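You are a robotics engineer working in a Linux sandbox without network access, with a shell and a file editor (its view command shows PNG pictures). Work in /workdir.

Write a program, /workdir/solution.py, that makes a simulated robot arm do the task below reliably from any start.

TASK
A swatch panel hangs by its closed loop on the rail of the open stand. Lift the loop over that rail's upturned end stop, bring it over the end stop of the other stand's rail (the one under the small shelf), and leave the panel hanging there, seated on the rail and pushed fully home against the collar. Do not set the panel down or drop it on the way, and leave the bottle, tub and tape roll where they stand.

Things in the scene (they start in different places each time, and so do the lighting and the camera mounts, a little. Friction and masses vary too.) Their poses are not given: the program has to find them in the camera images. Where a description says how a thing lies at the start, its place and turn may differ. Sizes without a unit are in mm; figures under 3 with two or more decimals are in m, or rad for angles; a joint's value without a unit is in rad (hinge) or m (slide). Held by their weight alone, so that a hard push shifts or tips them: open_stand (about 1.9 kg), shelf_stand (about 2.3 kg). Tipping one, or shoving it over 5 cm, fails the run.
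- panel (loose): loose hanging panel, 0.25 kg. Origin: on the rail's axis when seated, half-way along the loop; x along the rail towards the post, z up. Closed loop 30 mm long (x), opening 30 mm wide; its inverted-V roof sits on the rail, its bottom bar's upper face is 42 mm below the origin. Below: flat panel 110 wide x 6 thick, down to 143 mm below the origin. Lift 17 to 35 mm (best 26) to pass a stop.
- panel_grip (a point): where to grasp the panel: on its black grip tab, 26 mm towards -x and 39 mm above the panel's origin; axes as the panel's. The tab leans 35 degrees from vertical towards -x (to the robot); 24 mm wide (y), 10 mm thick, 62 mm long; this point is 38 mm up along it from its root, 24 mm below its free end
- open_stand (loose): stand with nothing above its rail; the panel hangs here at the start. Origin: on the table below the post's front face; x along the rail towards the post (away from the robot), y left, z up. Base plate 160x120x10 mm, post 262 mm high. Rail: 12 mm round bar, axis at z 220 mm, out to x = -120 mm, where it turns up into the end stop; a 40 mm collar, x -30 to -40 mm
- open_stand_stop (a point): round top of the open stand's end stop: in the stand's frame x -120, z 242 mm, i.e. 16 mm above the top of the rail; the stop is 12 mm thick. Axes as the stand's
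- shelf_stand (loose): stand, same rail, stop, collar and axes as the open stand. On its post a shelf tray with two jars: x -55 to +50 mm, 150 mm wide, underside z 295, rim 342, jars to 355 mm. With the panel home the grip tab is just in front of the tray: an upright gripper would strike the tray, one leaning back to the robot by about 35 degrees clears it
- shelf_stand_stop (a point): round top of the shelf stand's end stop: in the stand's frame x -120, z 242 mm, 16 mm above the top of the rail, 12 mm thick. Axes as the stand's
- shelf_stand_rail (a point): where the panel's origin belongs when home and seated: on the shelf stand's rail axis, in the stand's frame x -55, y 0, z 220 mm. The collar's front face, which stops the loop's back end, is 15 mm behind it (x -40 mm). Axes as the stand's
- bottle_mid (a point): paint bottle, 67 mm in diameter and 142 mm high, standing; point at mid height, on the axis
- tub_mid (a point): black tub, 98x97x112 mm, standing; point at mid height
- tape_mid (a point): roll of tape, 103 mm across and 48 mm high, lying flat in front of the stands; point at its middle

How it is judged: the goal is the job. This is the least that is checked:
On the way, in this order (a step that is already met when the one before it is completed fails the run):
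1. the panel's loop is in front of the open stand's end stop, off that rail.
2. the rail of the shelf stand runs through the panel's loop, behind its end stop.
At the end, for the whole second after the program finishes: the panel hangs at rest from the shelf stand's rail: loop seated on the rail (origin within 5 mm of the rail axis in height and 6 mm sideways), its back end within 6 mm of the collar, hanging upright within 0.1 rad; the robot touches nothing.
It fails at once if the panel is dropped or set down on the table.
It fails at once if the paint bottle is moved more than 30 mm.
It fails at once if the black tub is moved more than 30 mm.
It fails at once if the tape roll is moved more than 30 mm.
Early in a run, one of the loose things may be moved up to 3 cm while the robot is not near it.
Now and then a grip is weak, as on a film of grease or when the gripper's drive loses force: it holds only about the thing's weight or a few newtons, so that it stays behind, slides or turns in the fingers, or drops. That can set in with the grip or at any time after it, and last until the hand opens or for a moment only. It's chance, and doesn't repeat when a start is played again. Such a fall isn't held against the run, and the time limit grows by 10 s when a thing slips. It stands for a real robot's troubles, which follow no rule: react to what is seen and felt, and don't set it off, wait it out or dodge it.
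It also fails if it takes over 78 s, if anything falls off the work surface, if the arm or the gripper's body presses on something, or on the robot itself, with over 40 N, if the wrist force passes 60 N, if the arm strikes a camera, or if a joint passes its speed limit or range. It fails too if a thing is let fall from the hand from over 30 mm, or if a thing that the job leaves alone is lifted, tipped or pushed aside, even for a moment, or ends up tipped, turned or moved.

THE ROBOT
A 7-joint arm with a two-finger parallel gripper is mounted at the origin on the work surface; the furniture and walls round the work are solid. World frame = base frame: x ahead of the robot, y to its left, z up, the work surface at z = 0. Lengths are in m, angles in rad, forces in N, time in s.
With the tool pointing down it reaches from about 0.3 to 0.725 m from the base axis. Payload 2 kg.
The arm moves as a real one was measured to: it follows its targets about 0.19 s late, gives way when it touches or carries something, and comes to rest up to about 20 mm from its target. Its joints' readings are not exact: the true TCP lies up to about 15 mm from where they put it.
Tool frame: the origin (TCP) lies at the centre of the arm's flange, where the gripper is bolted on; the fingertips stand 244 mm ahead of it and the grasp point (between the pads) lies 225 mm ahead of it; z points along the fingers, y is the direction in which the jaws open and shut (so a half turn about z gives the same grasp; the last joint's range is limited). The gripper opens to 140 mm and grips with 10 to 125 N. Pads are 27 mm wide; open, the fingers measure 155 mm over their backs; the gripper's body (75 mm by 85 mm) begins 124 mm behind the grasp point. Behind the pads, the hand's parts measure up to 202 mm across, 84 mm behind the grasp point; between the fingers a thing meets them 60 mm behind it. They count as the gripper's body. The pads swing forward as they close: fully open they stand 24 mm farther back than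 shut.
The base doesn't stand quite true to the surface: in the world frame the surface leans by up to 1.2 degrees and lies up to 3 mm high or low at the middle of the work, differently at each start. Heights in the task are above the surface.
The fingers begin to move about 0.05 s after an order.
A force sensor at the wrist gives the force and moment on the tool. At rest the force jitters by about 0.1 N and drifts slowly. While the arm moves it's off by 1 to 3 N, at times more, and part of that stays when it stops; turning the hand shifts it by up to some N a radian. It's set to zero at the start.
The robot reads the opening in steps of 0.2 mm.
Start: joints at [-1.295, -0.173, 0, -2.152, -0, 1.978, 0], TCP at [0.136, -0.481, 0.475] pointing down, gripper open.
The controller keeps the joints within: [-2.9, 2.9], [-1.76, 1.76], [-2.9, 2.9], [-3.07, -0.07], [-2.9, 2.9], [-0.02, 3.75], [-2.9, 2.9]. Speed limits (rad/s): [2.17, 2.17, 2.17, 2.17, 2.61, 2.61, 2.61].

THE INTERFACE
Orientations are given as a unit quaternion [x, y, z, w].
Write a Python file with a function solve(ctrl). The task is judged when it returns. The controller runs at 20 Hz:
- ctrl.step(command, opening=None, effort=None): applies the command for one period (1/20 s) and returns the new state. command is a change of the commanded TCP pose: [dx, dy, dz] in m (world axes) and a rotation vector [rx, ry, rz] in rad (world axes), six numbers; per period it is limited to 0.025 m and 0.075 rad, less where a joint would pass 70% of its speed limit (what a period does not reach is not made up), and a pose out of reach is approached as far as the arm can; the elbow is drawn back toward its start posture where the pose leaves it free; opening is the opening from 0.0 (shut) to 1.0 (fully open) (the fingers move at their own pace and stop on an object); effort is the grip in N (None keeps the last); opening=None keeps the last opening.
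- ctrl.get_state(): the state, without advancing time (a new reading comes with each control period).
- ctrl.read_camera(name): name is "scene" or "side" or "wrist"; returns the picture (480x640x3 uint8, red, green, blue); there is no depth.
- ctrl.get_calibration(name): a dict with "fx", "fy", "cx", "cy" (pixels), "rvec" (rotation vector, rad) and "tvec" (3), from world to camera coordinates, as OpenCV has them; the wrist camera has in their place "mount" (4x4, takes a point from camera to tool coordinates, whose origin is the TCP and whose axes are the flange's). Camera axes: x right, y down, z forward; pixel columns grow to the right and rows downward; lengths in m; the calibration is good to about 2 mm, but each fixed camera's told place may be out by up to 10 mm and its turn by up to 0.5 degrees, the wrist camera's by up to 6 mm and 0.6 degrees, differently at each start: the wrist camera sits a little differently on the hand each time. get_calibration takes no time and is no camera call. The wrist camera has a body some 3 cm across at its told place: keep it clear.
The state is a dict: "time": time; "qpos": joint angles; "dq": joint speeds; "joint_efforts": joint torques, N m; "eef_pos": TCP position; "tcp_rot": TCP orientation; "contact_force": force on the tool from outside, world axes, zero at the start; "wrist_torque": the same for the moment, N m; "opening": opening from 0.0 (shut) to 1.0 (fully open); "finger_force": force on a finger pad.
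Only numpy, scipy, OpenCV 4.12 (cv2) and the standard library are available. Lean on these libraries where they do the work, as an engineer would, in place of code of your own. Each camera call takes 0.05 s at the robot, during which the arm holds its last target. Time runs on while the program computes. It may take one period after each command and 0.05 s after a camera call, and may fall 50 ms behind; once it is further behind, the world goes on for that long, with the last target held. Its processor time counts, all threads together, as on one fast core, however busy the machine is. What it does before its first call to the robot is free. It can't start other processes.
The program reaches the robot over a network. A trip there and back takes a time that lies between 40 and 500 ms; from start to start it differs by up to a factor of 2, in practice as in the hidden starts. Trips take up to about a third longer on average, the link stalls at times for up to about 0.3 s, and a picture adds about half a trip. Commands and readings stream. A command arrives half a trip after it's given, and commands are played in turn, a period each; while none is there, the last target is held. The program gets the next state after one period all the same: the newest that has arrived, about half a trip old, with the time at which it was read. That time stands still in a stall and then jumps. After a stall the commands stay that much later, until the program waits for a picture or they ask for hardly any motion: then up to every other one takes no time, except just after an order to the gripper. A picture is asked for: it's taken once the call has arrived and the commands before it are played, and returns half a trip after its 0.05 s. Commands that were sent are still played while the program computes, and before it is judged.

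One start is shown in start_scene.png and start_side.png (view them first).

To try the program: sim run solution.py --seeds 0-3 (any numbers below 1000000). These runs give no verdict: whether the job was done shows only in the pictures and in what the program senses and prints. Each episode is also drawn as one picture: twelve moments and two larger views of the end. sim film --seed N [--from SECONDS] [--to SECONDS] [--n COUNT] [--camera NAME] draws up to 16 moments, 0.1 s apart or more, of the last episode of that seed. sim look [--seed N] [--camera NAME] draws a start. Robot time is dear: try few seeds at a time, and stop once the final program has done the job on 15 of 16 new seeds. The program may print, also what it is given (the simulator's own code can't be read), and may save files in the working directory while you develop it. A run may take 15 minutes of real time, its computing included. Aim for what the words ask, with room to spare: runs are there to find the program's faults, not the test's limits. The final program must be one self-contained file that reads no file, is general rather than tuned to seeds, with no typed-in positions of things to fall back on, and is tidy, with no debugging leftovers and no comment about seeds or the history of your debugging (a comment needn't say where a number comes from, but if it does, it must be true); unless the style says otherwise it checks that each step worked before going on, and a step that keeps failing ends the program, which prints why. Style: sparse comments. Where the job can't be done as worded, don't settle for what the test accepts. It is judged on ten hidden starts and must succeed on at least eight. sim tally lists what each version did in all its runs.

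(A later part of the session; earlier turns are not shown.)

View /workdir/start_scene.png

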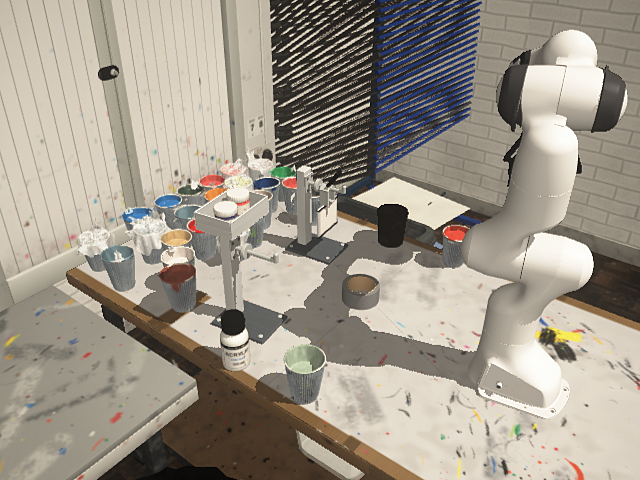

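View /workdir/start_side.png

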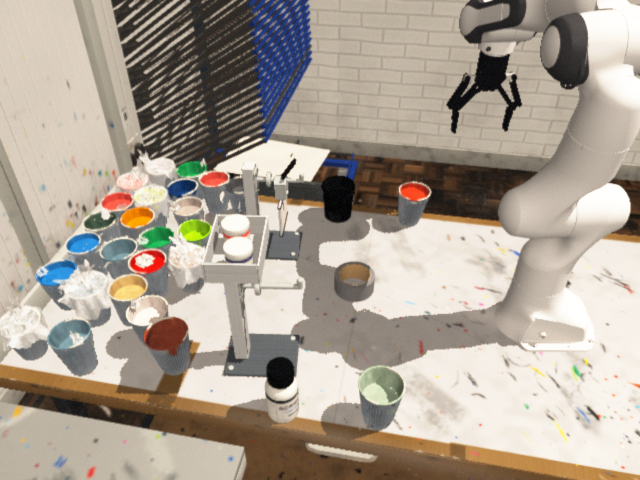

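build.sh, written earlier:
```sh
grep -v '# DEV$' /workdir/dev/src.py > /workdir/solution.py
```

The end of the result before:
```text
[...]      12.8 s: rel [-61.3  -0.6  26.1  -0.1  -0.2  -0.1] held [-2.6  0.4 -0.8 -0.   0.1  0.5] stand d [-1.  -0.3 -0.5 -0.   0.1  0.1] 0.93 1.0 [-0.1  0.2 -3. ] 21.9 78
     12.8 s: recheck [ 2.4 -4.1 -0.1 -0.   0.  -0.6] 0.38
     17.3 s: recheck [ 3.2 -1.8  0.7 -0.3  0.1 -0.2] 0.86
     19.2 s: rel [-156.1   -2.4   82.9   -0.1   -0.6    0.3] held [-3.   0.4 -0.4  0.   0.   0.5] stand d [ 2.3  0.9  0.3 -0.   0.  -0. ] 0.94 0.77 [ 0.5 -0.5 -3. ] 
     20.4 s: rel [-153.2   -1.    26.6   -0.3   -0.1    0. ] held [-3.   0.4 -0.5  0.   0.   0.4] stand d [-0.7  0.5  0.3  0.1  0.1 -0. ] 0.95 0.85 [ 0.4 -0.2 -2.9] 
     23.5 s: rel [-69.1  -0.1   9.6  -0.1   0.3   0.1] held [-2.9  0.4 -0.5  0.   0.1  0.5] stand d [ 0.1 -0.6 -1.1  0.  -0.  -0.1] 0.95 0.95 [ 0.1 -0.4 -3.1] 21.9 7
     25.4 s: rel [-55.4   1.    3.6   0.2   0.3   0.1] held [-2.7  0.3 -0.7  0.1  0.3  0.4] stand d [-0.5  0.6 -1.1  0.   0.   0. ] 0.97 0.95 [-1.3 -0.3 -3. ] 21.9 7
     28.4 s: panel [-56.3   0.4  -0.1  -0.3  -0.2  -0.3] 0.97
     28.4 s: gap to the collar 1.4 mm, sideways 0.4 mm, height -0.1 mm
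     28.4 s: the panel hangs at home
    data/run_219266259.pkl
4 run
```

```bash
cd /workdir && cat dev/src.py && cat dev/build.sh dev/show.py dev/rec.py
```

```bash
cd /workdir && sim tally; ls dev data | head -100
```

```text
"""Move the swatch panel from the open stand's rail to the shelf stand's rail.

The stands, the panel and the fingertips are found by fitting edge models to wrist camera
pictures. Poses are 4x4 matrices in metres; model dimensions and shifts are in mm.
"""
import copy
import itertools

import cv2
import numpy as np
from scipy.spatial.transform import Rotation

MM = 1e-3
X, Y, Z = np.eye(3)
ZERO = np.zeros(3)
PERIOD = 0.05

LEAN = np.radians(35)
RAIL_Z = 220
HOME_X = -55
CLEAR_X = -152
BEHIND_STOP_X = -93
PASS_LIFT = 26
CARRY_LIFT = 82
JAWS_APART = 54 / 140
EFFORT, FULL_EFFORT = 80, 125
WEIGHT = 2.5


class Failure(Exception):
    """The job cannot go on."""


class Retry(Exception):
    """A step went wrong with the panel still on a rail."""


class Dropped(Exception):
    """The fingers have closed on nothing."""


def frame(pos=ZERO, rotvec=ZERO):
    T = np.eye(4)
    T[:3, :3] = cv2.Rodrigues(np.array(rotvec, float))[0]
    T[:3, 3] = pos
    return T


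def shift(x=0, y=0, z=0):
    return frame(np.array([x, y, z]) * MM)


inv = np.linalg.inv
norm = np.linalg.norm


def apply(T, pts):
    return pts @ T[:3, :3].T + T[:3, 3]


def rotvec(T):
    return Rotation.from_matrix(T[:3, :3]).as_rotvec()


def offset(base, T):
    """Position (mm) and turn (degrees) of T in the frame base."""
    D = inv(base) @ T
    return np.r_[D[:3, 3] / MM, np.degrees(rotvec(D))]


def nudge(T, d):
    """T moved by d[:3] and turned about its own origin by d[3:], both in world axes."""
    moved = frame(rotvec=d[3:]) @ T
    moved[:3, 3] = T[:3, 3] + d[:3]
    return moved


def between(A, B):
    """The nudge that takes A to B."""
    return np.r_[B[:3, 3] - A[:3, 3], rotvec(B @ inv(A))]


def ease(u):
    u = np.clip(u, 0, 1)
    return u * u * (3 - 2 * u)


def unit(v):
    return v / (norm(v, axis=-1, keepdims=True) + 1e-12)


def grid(pose, **spans):
    """Poses round a given one; each span is (half range, step) in mm or degrees."""
    ticks = [np.arange(-round(r / s), round(r / s) + 1) * s
             for r, s in (spans.get(k, (0, 1)) for k in ('x', 'y', 'z', 'roll', 'pitch', 'yaw'))]
    d = np.stack(np.meshgrid(*ticks, indexing='ij'), -1).reshape(-1, 6)
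    T = np.tile(np.eye(4), (len(d), 1, 1))
    T[:, :3, :3], T[:, :3, 3] = Rotation.from_rotvec(d[:, 3:], degrees=True).as_matrix(), d[:, :3] * MM
    return pose @ T


def spread(mm, tilt, yaw):
    """Standard deviations of a pose's six components, from mm and degrees."""
    return np.r_[np.ones(3) * mm * MM, np.radians([tilt, tilt, yaw])]


class Shape:
    """Edge samples and occluding boxes of a rigid thing.

    A sample shows while its front normal faces the camera and its back normal does not.
    Its sign is 1 where the outside is brighter, -1 where it is darker, 0 where unknown.
    """

    def __init__(self, pivot=ZERO):
        self.rows = np.zeros((0, 15))
        self.boxes = []
        self.pivot = np.array(pivot) * MM
        self.part = np.eye(4)

    def add(self, pts, tangents, front=ZERO, back=ZERO, radius=0, sign=0, owner=-1):
        R = self.part[:3, :3].T
        cols = apply(self.part, pts * MM), tangents @ R, front @ R, back @ R, np.array([radius * MM, sign, owner])
        self.rows = np.vstack([self.rows, np.hstack([np.broadcast_to(c, (len(pts), 3)) for c in cols])])

    def box(self, lo, hi):
        self.boxes.append((self.part, np.array(lo) * MM, np.array(hi) * MM))
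        return len(self.boxes) - 1

    def line(self, a, b, front, out, pitch=6, **kw):
        n = max(2, round(norm(np.subtract(b, a)) / pitch))
        self.add(np.linspace(a, b, n), np.cross(front, out), front, **kw)

    def ridge(self, a, b, n1, n2, **kw):
        self.line(a, b, n1, n2, back=n2, **kw)
        self.line(a, b, n2, n1, back=n1, **kw)

    def disc(self, centre, front, r, n=8, **kw):
        t = np.arange(n)[:, None] * 2 * np.pi / n
        out = np.cos(t) * Y + np.sin(t) * np.cross(front, Y)
        self.add(np.array(centre) + r * out, np.cross(front, out), front, **kw)

    def bar(self, a, b, r, n, **kw):
        for side in (1, -1):
            self.add(np.linspace(a, b, n), side * unit(np.subtract(b, a)), radius=r, **kw)

    def visible(self, pose, view):
        """Points, tangents and signs of the edges that the view should show."""
        eye = apply(inv(pose), view.pose[:3, 3])
        pts, tan, front, back, extra = np.split(self.rows, 5, 1)
        radius, sign, owner = extra.T
        ray = unit(pts - eye)
        pts = pts + radius[:, None] * unit(np.cross(ray, tan))
        ok = ((front * ray).sum(1) <= 0) & ((back * ray).sum(1) >= 0) & (np.abs((tan * ray).sum(1)) < 0.97)
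        for i, (B, lo, hi) in enumerate(self.boxes):
            start = apply(inv(B), eye)
            d = apply(inv(B), pts) - start + 1e-12
            t0, t1 = (lo - start) / d, (hi - start) / d
            near, far = np.minimum(t0, t1).max(1), np.maximum(t0, t1).min(1)
            ok &= ~((near < far) & (near < 0.99) & (far > 0) & (owner != i))
        self.last_idx = np.nonzero(ok)[0]  # DEV
        return pts[ok], tan[ok], sign[ok]


def stand_shape(shelf):
    s = Shape(pivot=(-80, 0, RAIL_Z))
    top = 295 if shelf else 262
    plate = s.box((-110, -60, 0), (50, 60, 10))
    post = s.box((0, -20, 10), (27, 20, top))
    for z, up in ((4, -Z), (6, Z)):
        style = dict(sign=1, radius=4, owner=plate, pitch=7)
        s.ridge((-106, -52, z), (-106, 52, z), up, -X, **style)
        s.ridge((46, -52, z), (46, 52, z), up, X, **style)
        for k in (1, -1):
            s.ridge((-102, k * 55.8, z), (42, k * 55.8, z), up, k * Y, **style)
    s.line((0, -14, 10), (0, 14, 10), -X, -Z, sign=-1, owner=plate, pitch=5)
    for k in (1, -1):
        for x, n in ((1.5, -X), (25.5, X)):
            s.ridge((x, k * 18.6, 18), (x, k * 18.6, top - 8), n, k * Y, radius=1.5, owner=post, pitch=9)
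        for x in (-95.2, 34.2):
            s.disc((x, k * 45, 13.2), Z, 5.9, sign=-1, owner=plate)
        for z in (201, 239):
            s.disc((-5.1, k * 12, z), -X, 3, sign=1, owner=post)
    s.disc((-40.5, 0, RAIL_Z), -X, 20, n=16, owner=s.box((-40, -18, 202), (-30, 18, 238)))
    s.bar((-108, 0, RAIL_Z), (-48, 0, RAIL_Z), 6, 9, owner=s.box((-120, -6, 214), (-40, 6, 226)))
    s.bar((-120, 0, 222), (-120, 0, 235), 6, 5, owner=s.box((-126, -6, 214), (-114, 6, 242)))
    if shelf:
        tray = s.box((-55, -75, 295), (50, 75, 342))
        s.ridge((-55, -70, 295), (-55, 70, 295), -X, -Z, owner=tray, pitch=9)
        for k in (1, -1):
            for x, n in ((-55, -X), (50, X)):
                s.ridge((x, k * 75, 299), (x, k * 75, 338), n, k * Y, owner=tray, pitch=7)
    return s


def panel_shape():
    s = Shape()
    sheet = s.box((-5, -55, -144), (4, 55, -47))
    loop = s.box((-15, -21, -48), (15, 21, 8))
    strip = dict(sign=1, owner=sheet, pitch=4.5)
    s.line((-5, -51, -137.6), (-5, 51, -137.6), -X, Z, **strip)
    s.line((-5, -51, -143.8), (-5, 51, -143.8), -X, -Z, **strip)
    for k in (1, -1):
        s.line((-5, k * 25, -47.9), (-5, k * 52, -47.9), -X, Z, **strip)
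        s.line((-5, k * 25, -53.3), (-5, k * 52, -53.3), -X, -Z, **strip)
        for z in (-50.6, -140.7):
            s.line((-5, k * 55, z - 0.7), (-5, k * 55, z + 0.7), -X, k * Y, **strip)
        for j in (1, -1):
            s.ridge((j * 3, k * 54.6, -58), (j * 3, k * 54.6, -134), j * X, k * Y, owner=sheet, pitch=5)
            s.ridge((j * 15, k * 20.9, -40), (j * 15, k * 20.9, -4), j * X, k * Y, owner=loop, pitch=5)
        s.line((-3, k * 46.6, -63), (-3, k * 46.6, -130), -X, k * Y, owner=sheet, pitch=9)
        s.line((-15, k * 15.3, -38), (-15, k * 15.3, -6), -X, -k * Y, owner=loop, pitch=8)
        s.line((-15, k * 3, -48), (-15, k * 18, -48), -X, -Z, owner=loop)
    s.part = shift(-26.2, 0, 39.9) @ frame(rotvec=-LEAN * Y)
    tab = dict(sign=1, radius=3.8, owner=s.box((-5, -12, -38), (5, 12, 24)), pitch=4)
    for j in (1, -1):
        s.ridge((j * 1.2, -8, 20.2), (j * 1.2, 8, 20.2), j * X, Z, **tab)
        for k in (1, -1):
            s.ridge((j * 1.2, k * 7.7, -26), (j * 1.2, k * 7.7, 20), j * X, k * Y, **tab)
    return s


def fingertip_shape():
    """The pads of the fully open gripper, in the tool frame."""
    s = Shape(pivot=(0, 0, 220))
    for k in (1, -1):
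        s.line((-10, k * 70.4, 220), (10, k * 70.4, 220), -k * Y, Z, sign=1, pitch=2)
        s.line((-12.7, k * 72, 220), (-12.7, k * 76, 220), -X, Z, sign=1, pitch=1)
        s.line((12.7, k * 70.4, 216), (12.7, k * 70.4, 180), -k * Y, X, sign=1, pitch=4)
    return s


OPEN, SHELF, PANEL, FINGERTIPS = stand_shape(False), stand_shape(True), panel_shape(), fingertip_shape()
HAND_DOWN = frame(rotvec=np.pi * X)
TAB = shift(-26, 0, 39)
GRASP = TAB @ frame(rotvec=-LEAN * Y) @ HAND_DOWN @ shift(z=-225)


class View:
    """A picture with its camera's pose in the world."""

    def __init__(self, image, calib, pose, hide_hand=True):
        self.image = image  # DEV
        self.f, self.c = np.array([calib['fx'], calib['fy']]), np.array([calib['cx'], calib['cy']])
        self.pose = pose
        smooth = cv2.GaussianBlur(image.astype(np.float32), (0, 0), 0.8)
        self.colour = np.sqrt(smooth + 4)
        self.slopes = {}
        self.free = np.zeros(image.shape[:2], np.uint8)
        self.free[4:-4, 4:-4] = 1
        if hide_hand:
            dark = (cv2.cvtColor(smooth, cv2.COLOR_RGB2GRAY) < 45).astype(np.uint8)
            dark[:240] = 0
            _, labels = cv2.connectedComponents(cv2.morphologyEx(dark, cv2.MORPH_OPEN, np.ones((9, 9))))
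            hand = np.isin(labels, labels[-1][labels[-1] > 0]).astype(np.uint8)
            self.free[cv2.dilate(hand, np.ones((9, 9))) > 0] = 0

    def behind(self, shape, pose):
        """The same view, less the pixels that a thing covers."""
        view = copy.copy(self)
        view.free = self.free.copy()
        for B, lo, hi in shape.boxes:
            corners = self.project(apply(pose @ B, np.array(list(itertools.product(*zip(lo, hi))))))
            hull = cv2.convexHull(corners.round().astype(np.int32))
            cv2.fillConvexPoly(view.free, hull, 0)
            cv2.polylines(view.free, [hull], True, 0, 3)
        return view

    def project(self, pts):
        p = apply(inv(self.pose), pts)
        return p[..., :2] / np.maximum(p[..., 2:], 0.01) * self.f + self.c

    @staticmethod
    def sample(image, uv, mode=cv2.INTER_LINEAR):
        return cv2.remap(image, uv.astype(np.float32), None, mode)

    def slope(self, blur):
        if blur not in self.slopes:
            grey = cv2.GaussianBlur(cv2.cvtColor(self.colour, cv2.COLOR_RGB2GRAY), (0, 0), blur)
            gx, gy = (cv2.Sobel(grey, cv2.CV_32F, i, 1 - i, scale=blur / 8) for i in (1, 0))
            gain = 1 / np.sqrt(gx * gx + gy * gy + 0.04)
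            self.slopes[blur] = cv2.merge([gx * gain, gy * gain])
        return cv2.copyTo(self.slopes[blur], self.free)

    def score(self, shape, poses, blur=1.5, stride=2):
        """Edge evidence, -1 to 1, for each of many poses that are seen from much the same side."""
        pts, tan, sign = (a[::stride].astype(np.float32) for a in shape.visible(poses[len(poses) // 2], self))
        if len(pts) < 6:
            return np.zeros(len(poses))
        K = np.array([[self.f[0], 0, self.c[0], 0], [0, self.f[1], self.c[1], 0], [0, 0, 1, 0]])
        P = (K @ inv(self.pose) @ poses).astype(np.float32).transpose(1, 0, 2)
        p, t = P[..., :3] @ pts.T + P[..., 3:], P[..., :3] @ tan.T
        u, v = p[:2] / np.maximum(p[2], 0.01)
        du, dv = t[0] - u * t[2], t[1] - v * t[2]
        gx, gy = cv2.split(cv2.remap(self.slope(blur), u, v, cv2.INTER_LINEAR))
        across, along = gy * du - gx * dv, gx * du + gy * dv
        merit = np.where(sign == 0, 0.5 * np.abs(across), sign * across) - 0.5 * np.abs(along)
        return (merit / (cv2.magnitude(du, dv) + 1e-6)).mean(1)

    def best(self, shape, poses, **kw):
        return poses[self.score(shape, poses, **kw).argmax()]

    def match(self, uv, normal, sign, reach):
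        """Distance along each normal to the likeliest image edge; nan where there is none."""
        k = np.arange(-reach - 2, reach + 3)
        line = uv[:, None] + k[:, None] * normal[:, None]
        along = (normal[:, ::-1] * [1, -1])[:, None]
        profile = sum(self.sample(self.colour, line + j * along) for j in (-1, 0, 1)) / 3
        g = (profile[:, 2:] - profile[:, :-2]) / 2
        g = np.where(sign[:, None] == 0, np.sqrt((g ** 2).mean(2)), sign[:, None] * g.mean(2))
        a, b, c = g[:, :-2], g[:, 1:-1], g[:, 2:]
        distance = k[2:-2] + (c - a) / (2 * np.maximum(2 * b - a - c, 1e-6))
        peak = (b >= a) & (b > c) & (b > 0.07) & (self.sample(self.free, line[:, 2:-2], cv2.INTER_NEAREST) > 0)
        merit = np.where(peak, np.minimum(b, 0.5) * np.exp(-np.minimum((distance / reach) ** 2, 9)), 0)
        return np.where(merit.max(1) > 0, distance[np.arange(len(uv)), merit.argmax(1)], np.nan)

    def fit(self, shape, pose, sigma, prior=None, expect=25):
        """Refine a pose on the image edges; returns it with the share of the expected edges that agree."""
        prior = pose if prior is None else prior
        lever = np.eye(6)
        lever[:3, 3:] = np.cross(shape.pivot, np.eye(3))
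        stiffness = lever.T @ np.diag(sigma ** -2.0) @ lever
        self.dbg = None  # DEV
        for reach in (6, 4, 3, 2):
            pts, tan, sign = shape.visible(pose, self)
            if len(pts) < 15:
                return prior, 0.0
            uv = self.project(apply(pose, pts))
            normal = unit(self.project(apply(pose, pts + MM * tan)) - uv)[:, ::-1] * [-1, 1]
            seen = self.sample(self.free, uv[None], cv2.INTER_NEAREST)[0] > 0
            distance = self.match(uv, normal, sign, reach)
            ok = seen & np.isfinite(distance)
            if ok.sum() < 15:
                return prior, 0.0
            pts, normal, goal = pts[ok], normal[ok], (uv + distance[:, None] * normal)[ok]
            for _ in range(6):
                T = inv(self.pose) @ pose
                p = apply(T, pts)
                xy, n = p[:, :2] / p[:, 2:], normal * self.f
                miss = ((xy * self.f + self.c - goal) * normal).sum(1)
                d = (np.c_[n, -(n * xy).sum(1)] / p[:, 2:]) @ T[:3, :3]
                J = np.c_[d, np.cross(pts, d)]
                w = 0.5 / (1 + (4 * miss / reach) ** 2)
                D = inv(prior) @ pose
                step = np.linalg.solve((J.T * w) @ J + stiffness,
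                                       -J.T @ (w * miss) - stiffness @ np.r_[D[:3, 3], rotvec(D)])
                pose = pose @ frame(step[:3], step[3:])
        self.dbg = (shape.last_idx[ok], goal, normal, miss, uv[seen & ~ok])  # DEV
        return pose, (np.abs(miss) < 1).sum() / max(seen.sum(), expect)


class Arm:
    """Moves a point just ahead of the fingers, making up for the arm's softness and friction."""

    TIP = shift(z=270)
    LINKS = [frame(rotvec=np.radians(twist) * X) @ shift(a, 0, d) for a, d, twist in (
        (0, 333, 0), (0, 0, -90), (0, 316, 90), (82.5, 0, 90), (-82.5, 384, -90), (0, 0, 90), (88, 0, 90))]
< truncated lines 357-575 >
...(PANEL, self.panel), SHELF)

    def find_stand(self, view, shape):
        T = view.best(shape, grid(self.stands[shape], x=(40, 5), y=(40, 5), yaw=(9, 3)), blur=2.5)
        T = view.best(shape, grid(T, x=(18, 3), y=(9, 3), z=(16, 4), yaw=(2, 2)))
        T, agree = view.fit(shape, T, spread(20, 1.5, 5), expect=70)
        self.say('stand', shape is SHELF, offset(np.eye(4), T).round(1), round(agree, 2))  # DEV
        if agree > 0.55:
            self.stands[shape] = T
        return agree > 0.55

    def find_hanging(self, view):
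        """Find the panel on the host's rail or, failing that, perched on its end stop."""
        stand = self.stands[self.host]
        for centre, spans in ((on_rail(stand, -76), dict(x=(60, 4), y=(40, 4), z=(12, 4))),
                              (on_rail(stand, -120, 16), dict(x=(16, 4), y=(8, 4), pitch=(15, 5), yaw=(45, 5)))):
            T = view.best(PANEL, grid(centre, **spans), blur=2)
            T = view.best(PANEL, grid(T, x=(9, 3), y=(4, 2), z=(9, 3), roll=(4, 4), yaw=(8, 4)))
            T, agree = view.fit(PANEL, T, spread(20, 3, 5))
            if agree > 0.65:
                break
        if agree <= 0.65 or not self.find_stand(view.behind(PANEL, T), self.host):
            self.say('panel?', offset(self.stands[self.host], T).round(1), round(agree, 2))  # DEV
            return False
        self.panel = T
        self.say('panel', self.place().round(1), round(agree, 2))  # DEV
        _, y, lift = self.place()[:3]
        return abs(y) < 15 and -10 < lift < 24

    def recheck_shelf(self, view):
        """Follow the shelf stand if it was moved; its height and tilt were seen better from in front."""
        view, known = view.behind(PANEL, self.panel), self.stands[SHELF]
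        T = view.best(SHELF, grid(known, x=(40, 5), y=(40, 5), yaw=(9, 3)), blur=2.5)
        T = view.best(SHELF, grid(T, x=(9, 3), y=(9, 3), z=(4, 4), yaw=(2, 2)))
        T, agree = view.fit(SHELF, T, spread(np.array([20, 20, 1.5]), 0.5, 5), prior=known, expect=110)
        x, y, _, _, _, yaw = offset(on_rail(known, -80), on_rail(T, -80))
        self.say('recheck', offset(on_rail(known, -80), on_rail(T, -80)).round(1), round(agree, 2))  # DEV
        if agree > 0.55 and (np.hypot(x, y) > 7 or abs(yaw) > 2):
            self.stands[SHELF] = known @ shift(x - 80, y) @ frame(rotvec=np.radians(yaw) * Z) @ shift(80)
        return agree > 0.55

    def find_held(self, view):
        tcp = self.arm.tcp
        T, agree = view.fit(PANEL, tcp @ self.held, spread(5, 2, 2))
        if agree < 0.75:
            poses = grid(tcp @ inv(GRASP) @ TAB, x=(30, 3), z=(45, 3), pitch=(30, 3)) @ inv(TAB)
            T, agree = view.fit(PANEL, view.best(PANEL, poses), spread(10, 5, 5))
        self.agree = agree  # DEV
        if agree < 0.55:
            return False
        moved = offset(tcp @ self.held, T)
        self.arm.weak |= self.arm.holding and (norm(moved[:3]) > 4 or norm(moved[3:]) > 2.5)
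        self.panel, self.held = T, inv(tcp) @ T
        return True

    def observe(self, shape, search=False):
        """Measure the panel between the fingers and the stand behind it in one picture."""
        for _ in range(3):
            if self.find_held(self.view()):
                break
            self.arm.wait(0.25)
        else:
            raise (Retry if self.host else Failure)('cannot see the panel between the fingers')
        view, known = self.last_view.behind(PANEL, self.panel), self.stands[shape]
        guess = view.best(shape, grid(known, x=(12, 2), y=(14, 2)), stride=1) if search else known
        T, agree = view.fit(shape, guess, spread(np.array([6, 6, 1]) if search else 1.5, 0.25, 0.4), prior=known)
        if search and agree < 0.6:
            guess = view.best(shape, grid(known, x=(36, 3), y=(36, 3), yaw=(4, 2)), stride=1)
            T, agree = view.fit(shape, guess, spread(np.array([6, 6, 1]), 0.25, 2), expect=50)
        if agree > 0.6:
            self.stands[shape] = T
        self.say('rel', self.place(shape).round(1), 'held', offset(inv(GRASP), self.held).round(1), 'stand d',  # DEV
                 offset(on_rail(known, -80), on_rail(T, -80)).round(1), round(self.agree, 2), round(agree, 2), self.arm.force().round(1), round(self.arm.gap, 1), round(self.arm.state['finger_force']))  # DEV
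        return self.place(shape)

    def hand_for(self, shape, x, lift):
        """Hand pose that puts the panel's origin over a rail; a panel that has slipped is left tilted."""
        pitch = np.radians(offset(inv(GRASP), self.held)[4]) if self.arm.weak else 0
        tilt = frame(rotvec=np.clip(pitch, -0.25, 0.25) * Y)
        return on_rail(self.stands[shape], x, lift) @ tilt @ inv(self.held)

    def detour(self, start, goal):
        """Waypoints from one stand to the other that stay in front of both end stops."""
        gain = ((goal - start) @ Arm.TIP)[0, 3]
        return frame(gain * X) @ start if gain < 0 else frame(-gain * X) @ goal, goal

    def survey(self):
        arm, aligned = self.arm, False
        for y in (0, -0.1, 0.1):
            arm.sweep(frame([0.30, y, 0.58], -np.radians(33) * Y) @ HAND_DOWN, speed=0.5)
            arm.rest()
            image = self.picture()
            aligned = aligned or self.align_camera(image)
            if self.find_stands(self.view(image)):
                break
        else:
            raise Failure('cannot find both stands and the panel')
        arm.tick(opening=JAWS_APART)
        arm.sweep(self.hand_for(SHELF, -175, 45))
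        self.require(lambda view: self.find_stand(view, SHELF), 'cannot find the shelf stand from close by')
        arm.sweep(*self.detour(arm.goal, self.hand_for(OPEN, -180, 55)))
        self.require(self.find_hanging, 'cannot find the panel on the open stand')

    def check_grip(self):
        if self.arm.weak:
            raise Retry('the grip is weak')

    def grasp(self):
        arm = self.arm
        arm.move(self.panel @ GRASP @ shift(z=-50))
        self.require(self.find_hanging, 'lost sight of the hanging panel')
        if not arm.move(self.panel @ GRASP, 0.08, guard=4):
            raise Retry('the fingers met something on the way to the tab')
        for _ in range(3):
            arm.settle((2.5, 1.5, 2.5))
            self.held = inv(arm.tcp) @ self.panel
            self.observe(self.host)
            if (np.abs(offset(inv(GRASP), self.held)[:3]) < [4, 2.5, 4]).all():
                break
            arm.move(self.panel @ GRASP)
        else:
            raise Retry('cannot centre the fingers on the tab')
        if not arm.jaws(0) or not 17 < arm.gap < 28:
            raise Retry('the fingers did not close on the tab')
        self.held = inv(arm.tcp) @ self.panel
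        self.observe(self.host)
        arm.holding = True
        arm.tick()
        self.check_grip()
        arm.load = WEIGHT

    def line_up(self, shape, x, firm=False):
        """Hold the loop at passing height, centred on the rail."""
        for _ in range(5):
            self.arm.move(self.hand_for(shape, x, PASS_LIFT), 0.15)
            self.arm.settle((5, 2.5, 2.5))
            _, y, lift = self.observe(shape)[:3]
            if firm:
                self.check_grip()
            if abs(y) < 4 and abs(lift - PASS_LIFT) < 4:
                return
        raise (Retry if self.host else Failure)('cannot line the loop up with the rail')

    def take_off(self):
        arm = self.arm
        if not arm.move(self.hand_for(OPEN, CLEAR_X, PASS_LIFT), 0.08, guard=3.5, firm=True):
            arm.rest()
            if self.observe(OPEN)[0] < BEHIND_STOP_X - 5:
                self.host = None
                self.thread(OPEN)
            self.check_grip()
            raise Retry('the loop caught on the end stop')
        for _ in range(30):
            self.panel = arm.tcp @ self.held
            if self.place()[0] < -145:
                self.host = None
                return
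            arm.tick(arm.error(arm.goal))
        raise Retry('the loop did not clear the end stop')

    def carry(self, shelf_seen):
        """Cross over with the panel's lower edge above the things on the table."""
        arm = self.arm
        raised = self.hand_for(OPEN, CLEAR_X - 4, CARRY_LIFT)
        if not shelf_seen:
            aside = self.hand_for(SHELF, -180, CARRY_LIFT)
            aside[0, 3] = min(aside[0, 3], raised[0, 3])
            aside[1, 3] += np.clip(raised[1, 3] - aside[1, 3], -0.14, 0.14)
            arm.sweep(raised, *self.detour(raised, aside))
            self.require(lambda view: self.find_held(view) and self.recheck_shelf(view), 'cannot find the shelf stand')
            raised = aside
        arm.sweep(raised, *self.detour(raised, self.hand_for(SHELF, CLEAR_X - 2, CARRY_LIFT)))
        arm.rest()
        # From up here the panel hides less of the stand than it does at passing height.
        self.observe(SHELF, search=True)

    def thread(self, shape):
        """Take the loop in over a stand's end stop, going on from where it is if it is already half-way."""
        arm = self.arm
        self.panel = arm.tcp @ self.held
        for _ in range(4):
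            x = self.place(shape)[0]
            self.line_up(shape, x if x > -133 else CLEAR_X)
            if arm.move(self.hand_for(shape, BEHIND_STOP_X, PASS_LIFT), 0.07, guard=3):
                self.host, self.panel = shape, arm.tcp @ self.held
                return
            self.say('the loop caught on the end stop')
            arm.rest()
            self.observe(shape)
        raise (Retry if self.host else Failure)('the loop keeps catching on the end stop')

    def push_home(self):
        arm = self.arm
        if self.arm.weak or self.place()[0] < -72:
            arm.move(self.hand_for(SHELF, -85 if arm.weak else -70, 8), 0.08)
            arm.settle()
            self.observe(SHELF)
            self.check_grip()
        arm.move(self.hand_for(SHELF, max(self.place()[0], -67), 4))
        for _ in range(3):
            touched = arm.touch(self.stands[SHELF][:3, 0], 1.5, 24, steer=True)
            x = self.observe(SHELF)[0]
            self.check_grip()
            if touched and x > HOME_X - 5:
                return
        raise Retry('the loop did not reach the collar')

    def release(self):
        """Seat the loop on its rail if it is held, let go and draw back."""
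        arm = self.arm
        if arm.holding:
            x, _, lift = self.place()[:3]
            if lift > 7 and x > -103:
                arm.move(self.hand_for(self.host, np.clip(x, BEHIND_STOP_X, -62), 5), 0.08)
            if lift > 1.5:
                arm.wait(0.2)
                arm.touch(-Z, 1.4, 16, steer=False)
        arm.relax()
        arm.load = 0.0
        arm.wait(0.2)
        if not arm.jaws(JAWS_APART):
            raise Failure('the fingers do not open')
        arm.move(arm.goal @ shift(z=-55), 0.12)

    def is_home(self):
        x, y, lift, roll, pitch, _ = self.place()
        # The fit errs along the line of sight, so the known seated height corrects x.
        gap = HOME_X - x - 1.2 * lift
        self.say('gap to the collar %.1f mm, sideways %.1f mm, height %.1f mm' % (gap, y, lift))
        return gap < 4 and abs(y) < 4 and abs(lift) < 5 and max(abs(roll), abs(pitch)) < 4

    def attempt(self):
        try:
            self.grasp()
            x = self.place()[0]
            if self.host is OPEN:
                self.line_up(OPEN, min(x, -64), firm=True)
                shelf_seen = self.recheck_shelf(self.last_view)
                self.take_off()
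                self.carry(shelf_seen)
            if self.host is None or x < -101:
                self.thread(SHELF)
            self.push_home()
        except Retry as trouble:
            self.say(trouble)
        self.release()

    def run(self):
        self.survey()
        for _ in range(5):
            try:
                self.attempt()
            except Dropped:
                self.say('the panel left the fingers')
                self.panel = self.arm.tcp @ self.held
                self.host = min((OPEN, SHELF), key=lambda shape: abs(self.place(shape)[1]))
                self.release()
            self.require(self.find_hanging, 'cannot find the panel on a rail; it may have fallen')
            if self.host is SHELF and self.is_home():
                self.say('the panel hangs at home')
                return
        raise Failure('the panel is not home after five tries')


def solve(ctrl):
    try:
        Job(ctrl).run()
    except Failure as failure:
        print('Stopped:', failure)
grep -v '# DEV$' /workdir/dev/src.py > /workdir/solution.py
from util import *
f=sys.argv[1] if len(sys.argv)>1 and sys.argv[1]!='-' else sorted(glob.glob('data/run_*'))[-1]
shots,log,fits=pickle.load(open(f,'rb'))
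sel=[int(a) for a in sys.argv[2:]] or range(len(shots))
ims=[]; big=len(sel)<=4
for i in sel:
    class V: image=shots[i][1]
    last={x[1]:x[6] for x in fits if x[0]==i and x[6] is not None}
    im=draw(V,list(last.values()),2,False).copy()
    if shots[i][0]!='wrist': im=im[::-1,::-1].copy()
    im=im[:,160:1120] if big else cv2.resize(im[:,160:1120],None,fx=.5,fy=.5,interpolation=cv2.INTER_AREA)
    im=im.copy(); cv2.putText(im,'%d %.1f'%(i,shots[i][3]['time']),(5,25),0,.8,(0,255,255),2); ims.append(im)
c=2 if big else 4
while len(ims)%c: ims.append(ims[0]*0)
cv2.imwrite('pics/t.png',np.vstack([np.hstack(ims[i:i+c]) for i in range(0,len(ims),c)]))
import sys, pickle, time, importlib.util, traceback
import numpy as np
spec=importlib.util.spec_from_file_location('sol','/workdir/dev/src.py'); sol=importlib.util.module_from_spec(spec); spec.loader.exec_module(sol)
class Rec:
    def __init__(s,c): s.c=c; s.log=[]; s.shots=[]; s.fits=[]
    def step(s,cmd,opening=None,effort=None):
        k=dict(opening=opening,effort=effort); st=s.c.step(cmd,**k); a=s.job.arm if hasattr(s,'job') else None
        s.log.append((np.array(cmd),k,st,a.goal.copy(),a.trim.copy())); return st
    def get_state(s): return s.c.get_state()
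    def get_calibration(s,n): return s.c.get_calibration(n)
    def read_camera(s,n):
        im=s.c.read_camera(n); s.shots.append((n,im,s.c.get_calibration(n),s.c.get_state())); return im
def solve(ctrl,hook=None):
    np.set_printoptions(suppress=True,linewidth=200)
    r=Rec(ctrl); fit=sol.View.fit
    names={sol.OPEN:'O',sol.SHELF:'S',sol.PANEL:'P',sol.FINGERTIPS:'F'}
    def f(self,shape,pose,*a,**k):
        T,q=fit(self,shape,pose,*a,**k); r.fits.append((len(r.shots)-1,names.get(shape,'?'),self.pose,pose,T,q,getattr(self,'dbg',None))); return T,q
    sol.View.fit=f
    try:
        r.job=sol.Job(r)
        if hook: hook(r)
        r.job.run()
    except sol.Failure as e: print('Stopped:',e)
    except Exception: print(traceback.format_exc())
    finally:
        fn='data/run_%d.pkl'%(int(time.time()*1000)%10**9); print(fn)
        pickle.dump((r.shots,r.log,r.fits),open(fn,'wb'))
```

```text
version 1, dev/probe0.py: 1 runs, on seeds 1; peak wrist force 0 N, highest fall 0 mm, largest shift of a thing to be left alone 0 mm
version 2, dev/probe1.py: 1 runs, on seeds 1; peak wrist force 2 N, highest fall 0 mm, largest shift of a thing to be left alone 0 mm
version 3, dev/probe2.py: 12 runs, on seeds 0,2-12; peak wrist force 2 N, highest fall 0 mm, largest shift of a thing to be left alone 0 mm
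version 4, dev/rec.py: 12 runs, on seeds 0-9; peak wrist force 7 N, highest fall 0 mm, largest shift of a thing to be left alone 16 mm
version 5, dev/drop.py: 4 runs, on seeds 20-23; peak wrist force 4 N, highest fall 117 mm, largest shift of a thing to be left alone 146 mm
version 6, dev/rec.py: 8 runs, on seeds 5,10-13,26,28; peak wrist force 6 N, highest fall 0 mm, largest shift of a thing to be left alone 0 mm
version 7, dev/s_weak.py: 1 runs, on seeds 24; peak wrist force 4 N, highest fall 100 mm, largest shift of a thing to be left alone 0 mm
version 8, dev/s_moment.py: 1 runs, on seeds 25; peak wrist force 4 N, highest fall 0 mm, largest shift of a thing to be left alone 0 mm
version 9, dev/s_stop.py: 3 runs, on seeds 26,28; peak wrist force 6 N, highest fall 5 mm, largest shift of a thing to be left alone 0 mm
version 10, dev/s_entry.py: 3 runs, on seeds 27,29; peak wrist force 5 N, highest fall 5 mm, largest shift of a thing to be left alone 0 mm
The program as it stands hasn't run.
data:
drops
items.pkl
ov_1799215860113.pkl
ov_1799215861288.pkl
ov_1799215861381.pkl
ov_1799215863816.pkl
ov_1799215883358.pkl
ov_1799215885613.pkl
ov_1799215885991.pkl
ov_1799215893115.pkl
ov_1799215905273.pkl
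ov_1799215907148.pkl
ov_1799215907787.pkl
ov_1799215915213.pkl
p0_1799215522130.pkl
plant.npy
run_216752397.pkl
run_217025823.pkl
run_217026391.pkl
run_217074934.pkl
run_217452741.pkl
run_217483179.pkl
run_217655607.pkl
run_217661520.pkl
run_217950432.pkl
run_217951029.pkl
run_217957356.pkl
run_217966350.pkl
run_218384135.pkl
run_218386666.pkl
run_218387602.pkl
run_218398111.pkl
run_218539666.pkl
run_218607603.pkl
run_218721386.pkl
run_218774391.pkl
run_219016209.pkl
run_219016328.pkl
run_219114239.pkl
run_219124600.pkl
run_219237428.pkl
run_219260308.pkl
run_219264541.pkl
run_219266259.pkl
survey.pkl

dev:
ba0.py
build.sh
cal.py
cal2.py
cal3.py
drop.py
ident.py
ident2.py
ident3.py
ik.py
plot.py
probe0.py
probe1.py
probe2.py
rec.py
s_entry.py
s_moment.py
s_stop.py
s_weak.py
show.py
slip.py
src.py
t1.py
t2.py
t3.py
t4.py
t5.py
t6.py
t7.py
util.py
v0.py
v2.py
v3.py
vis.py
```

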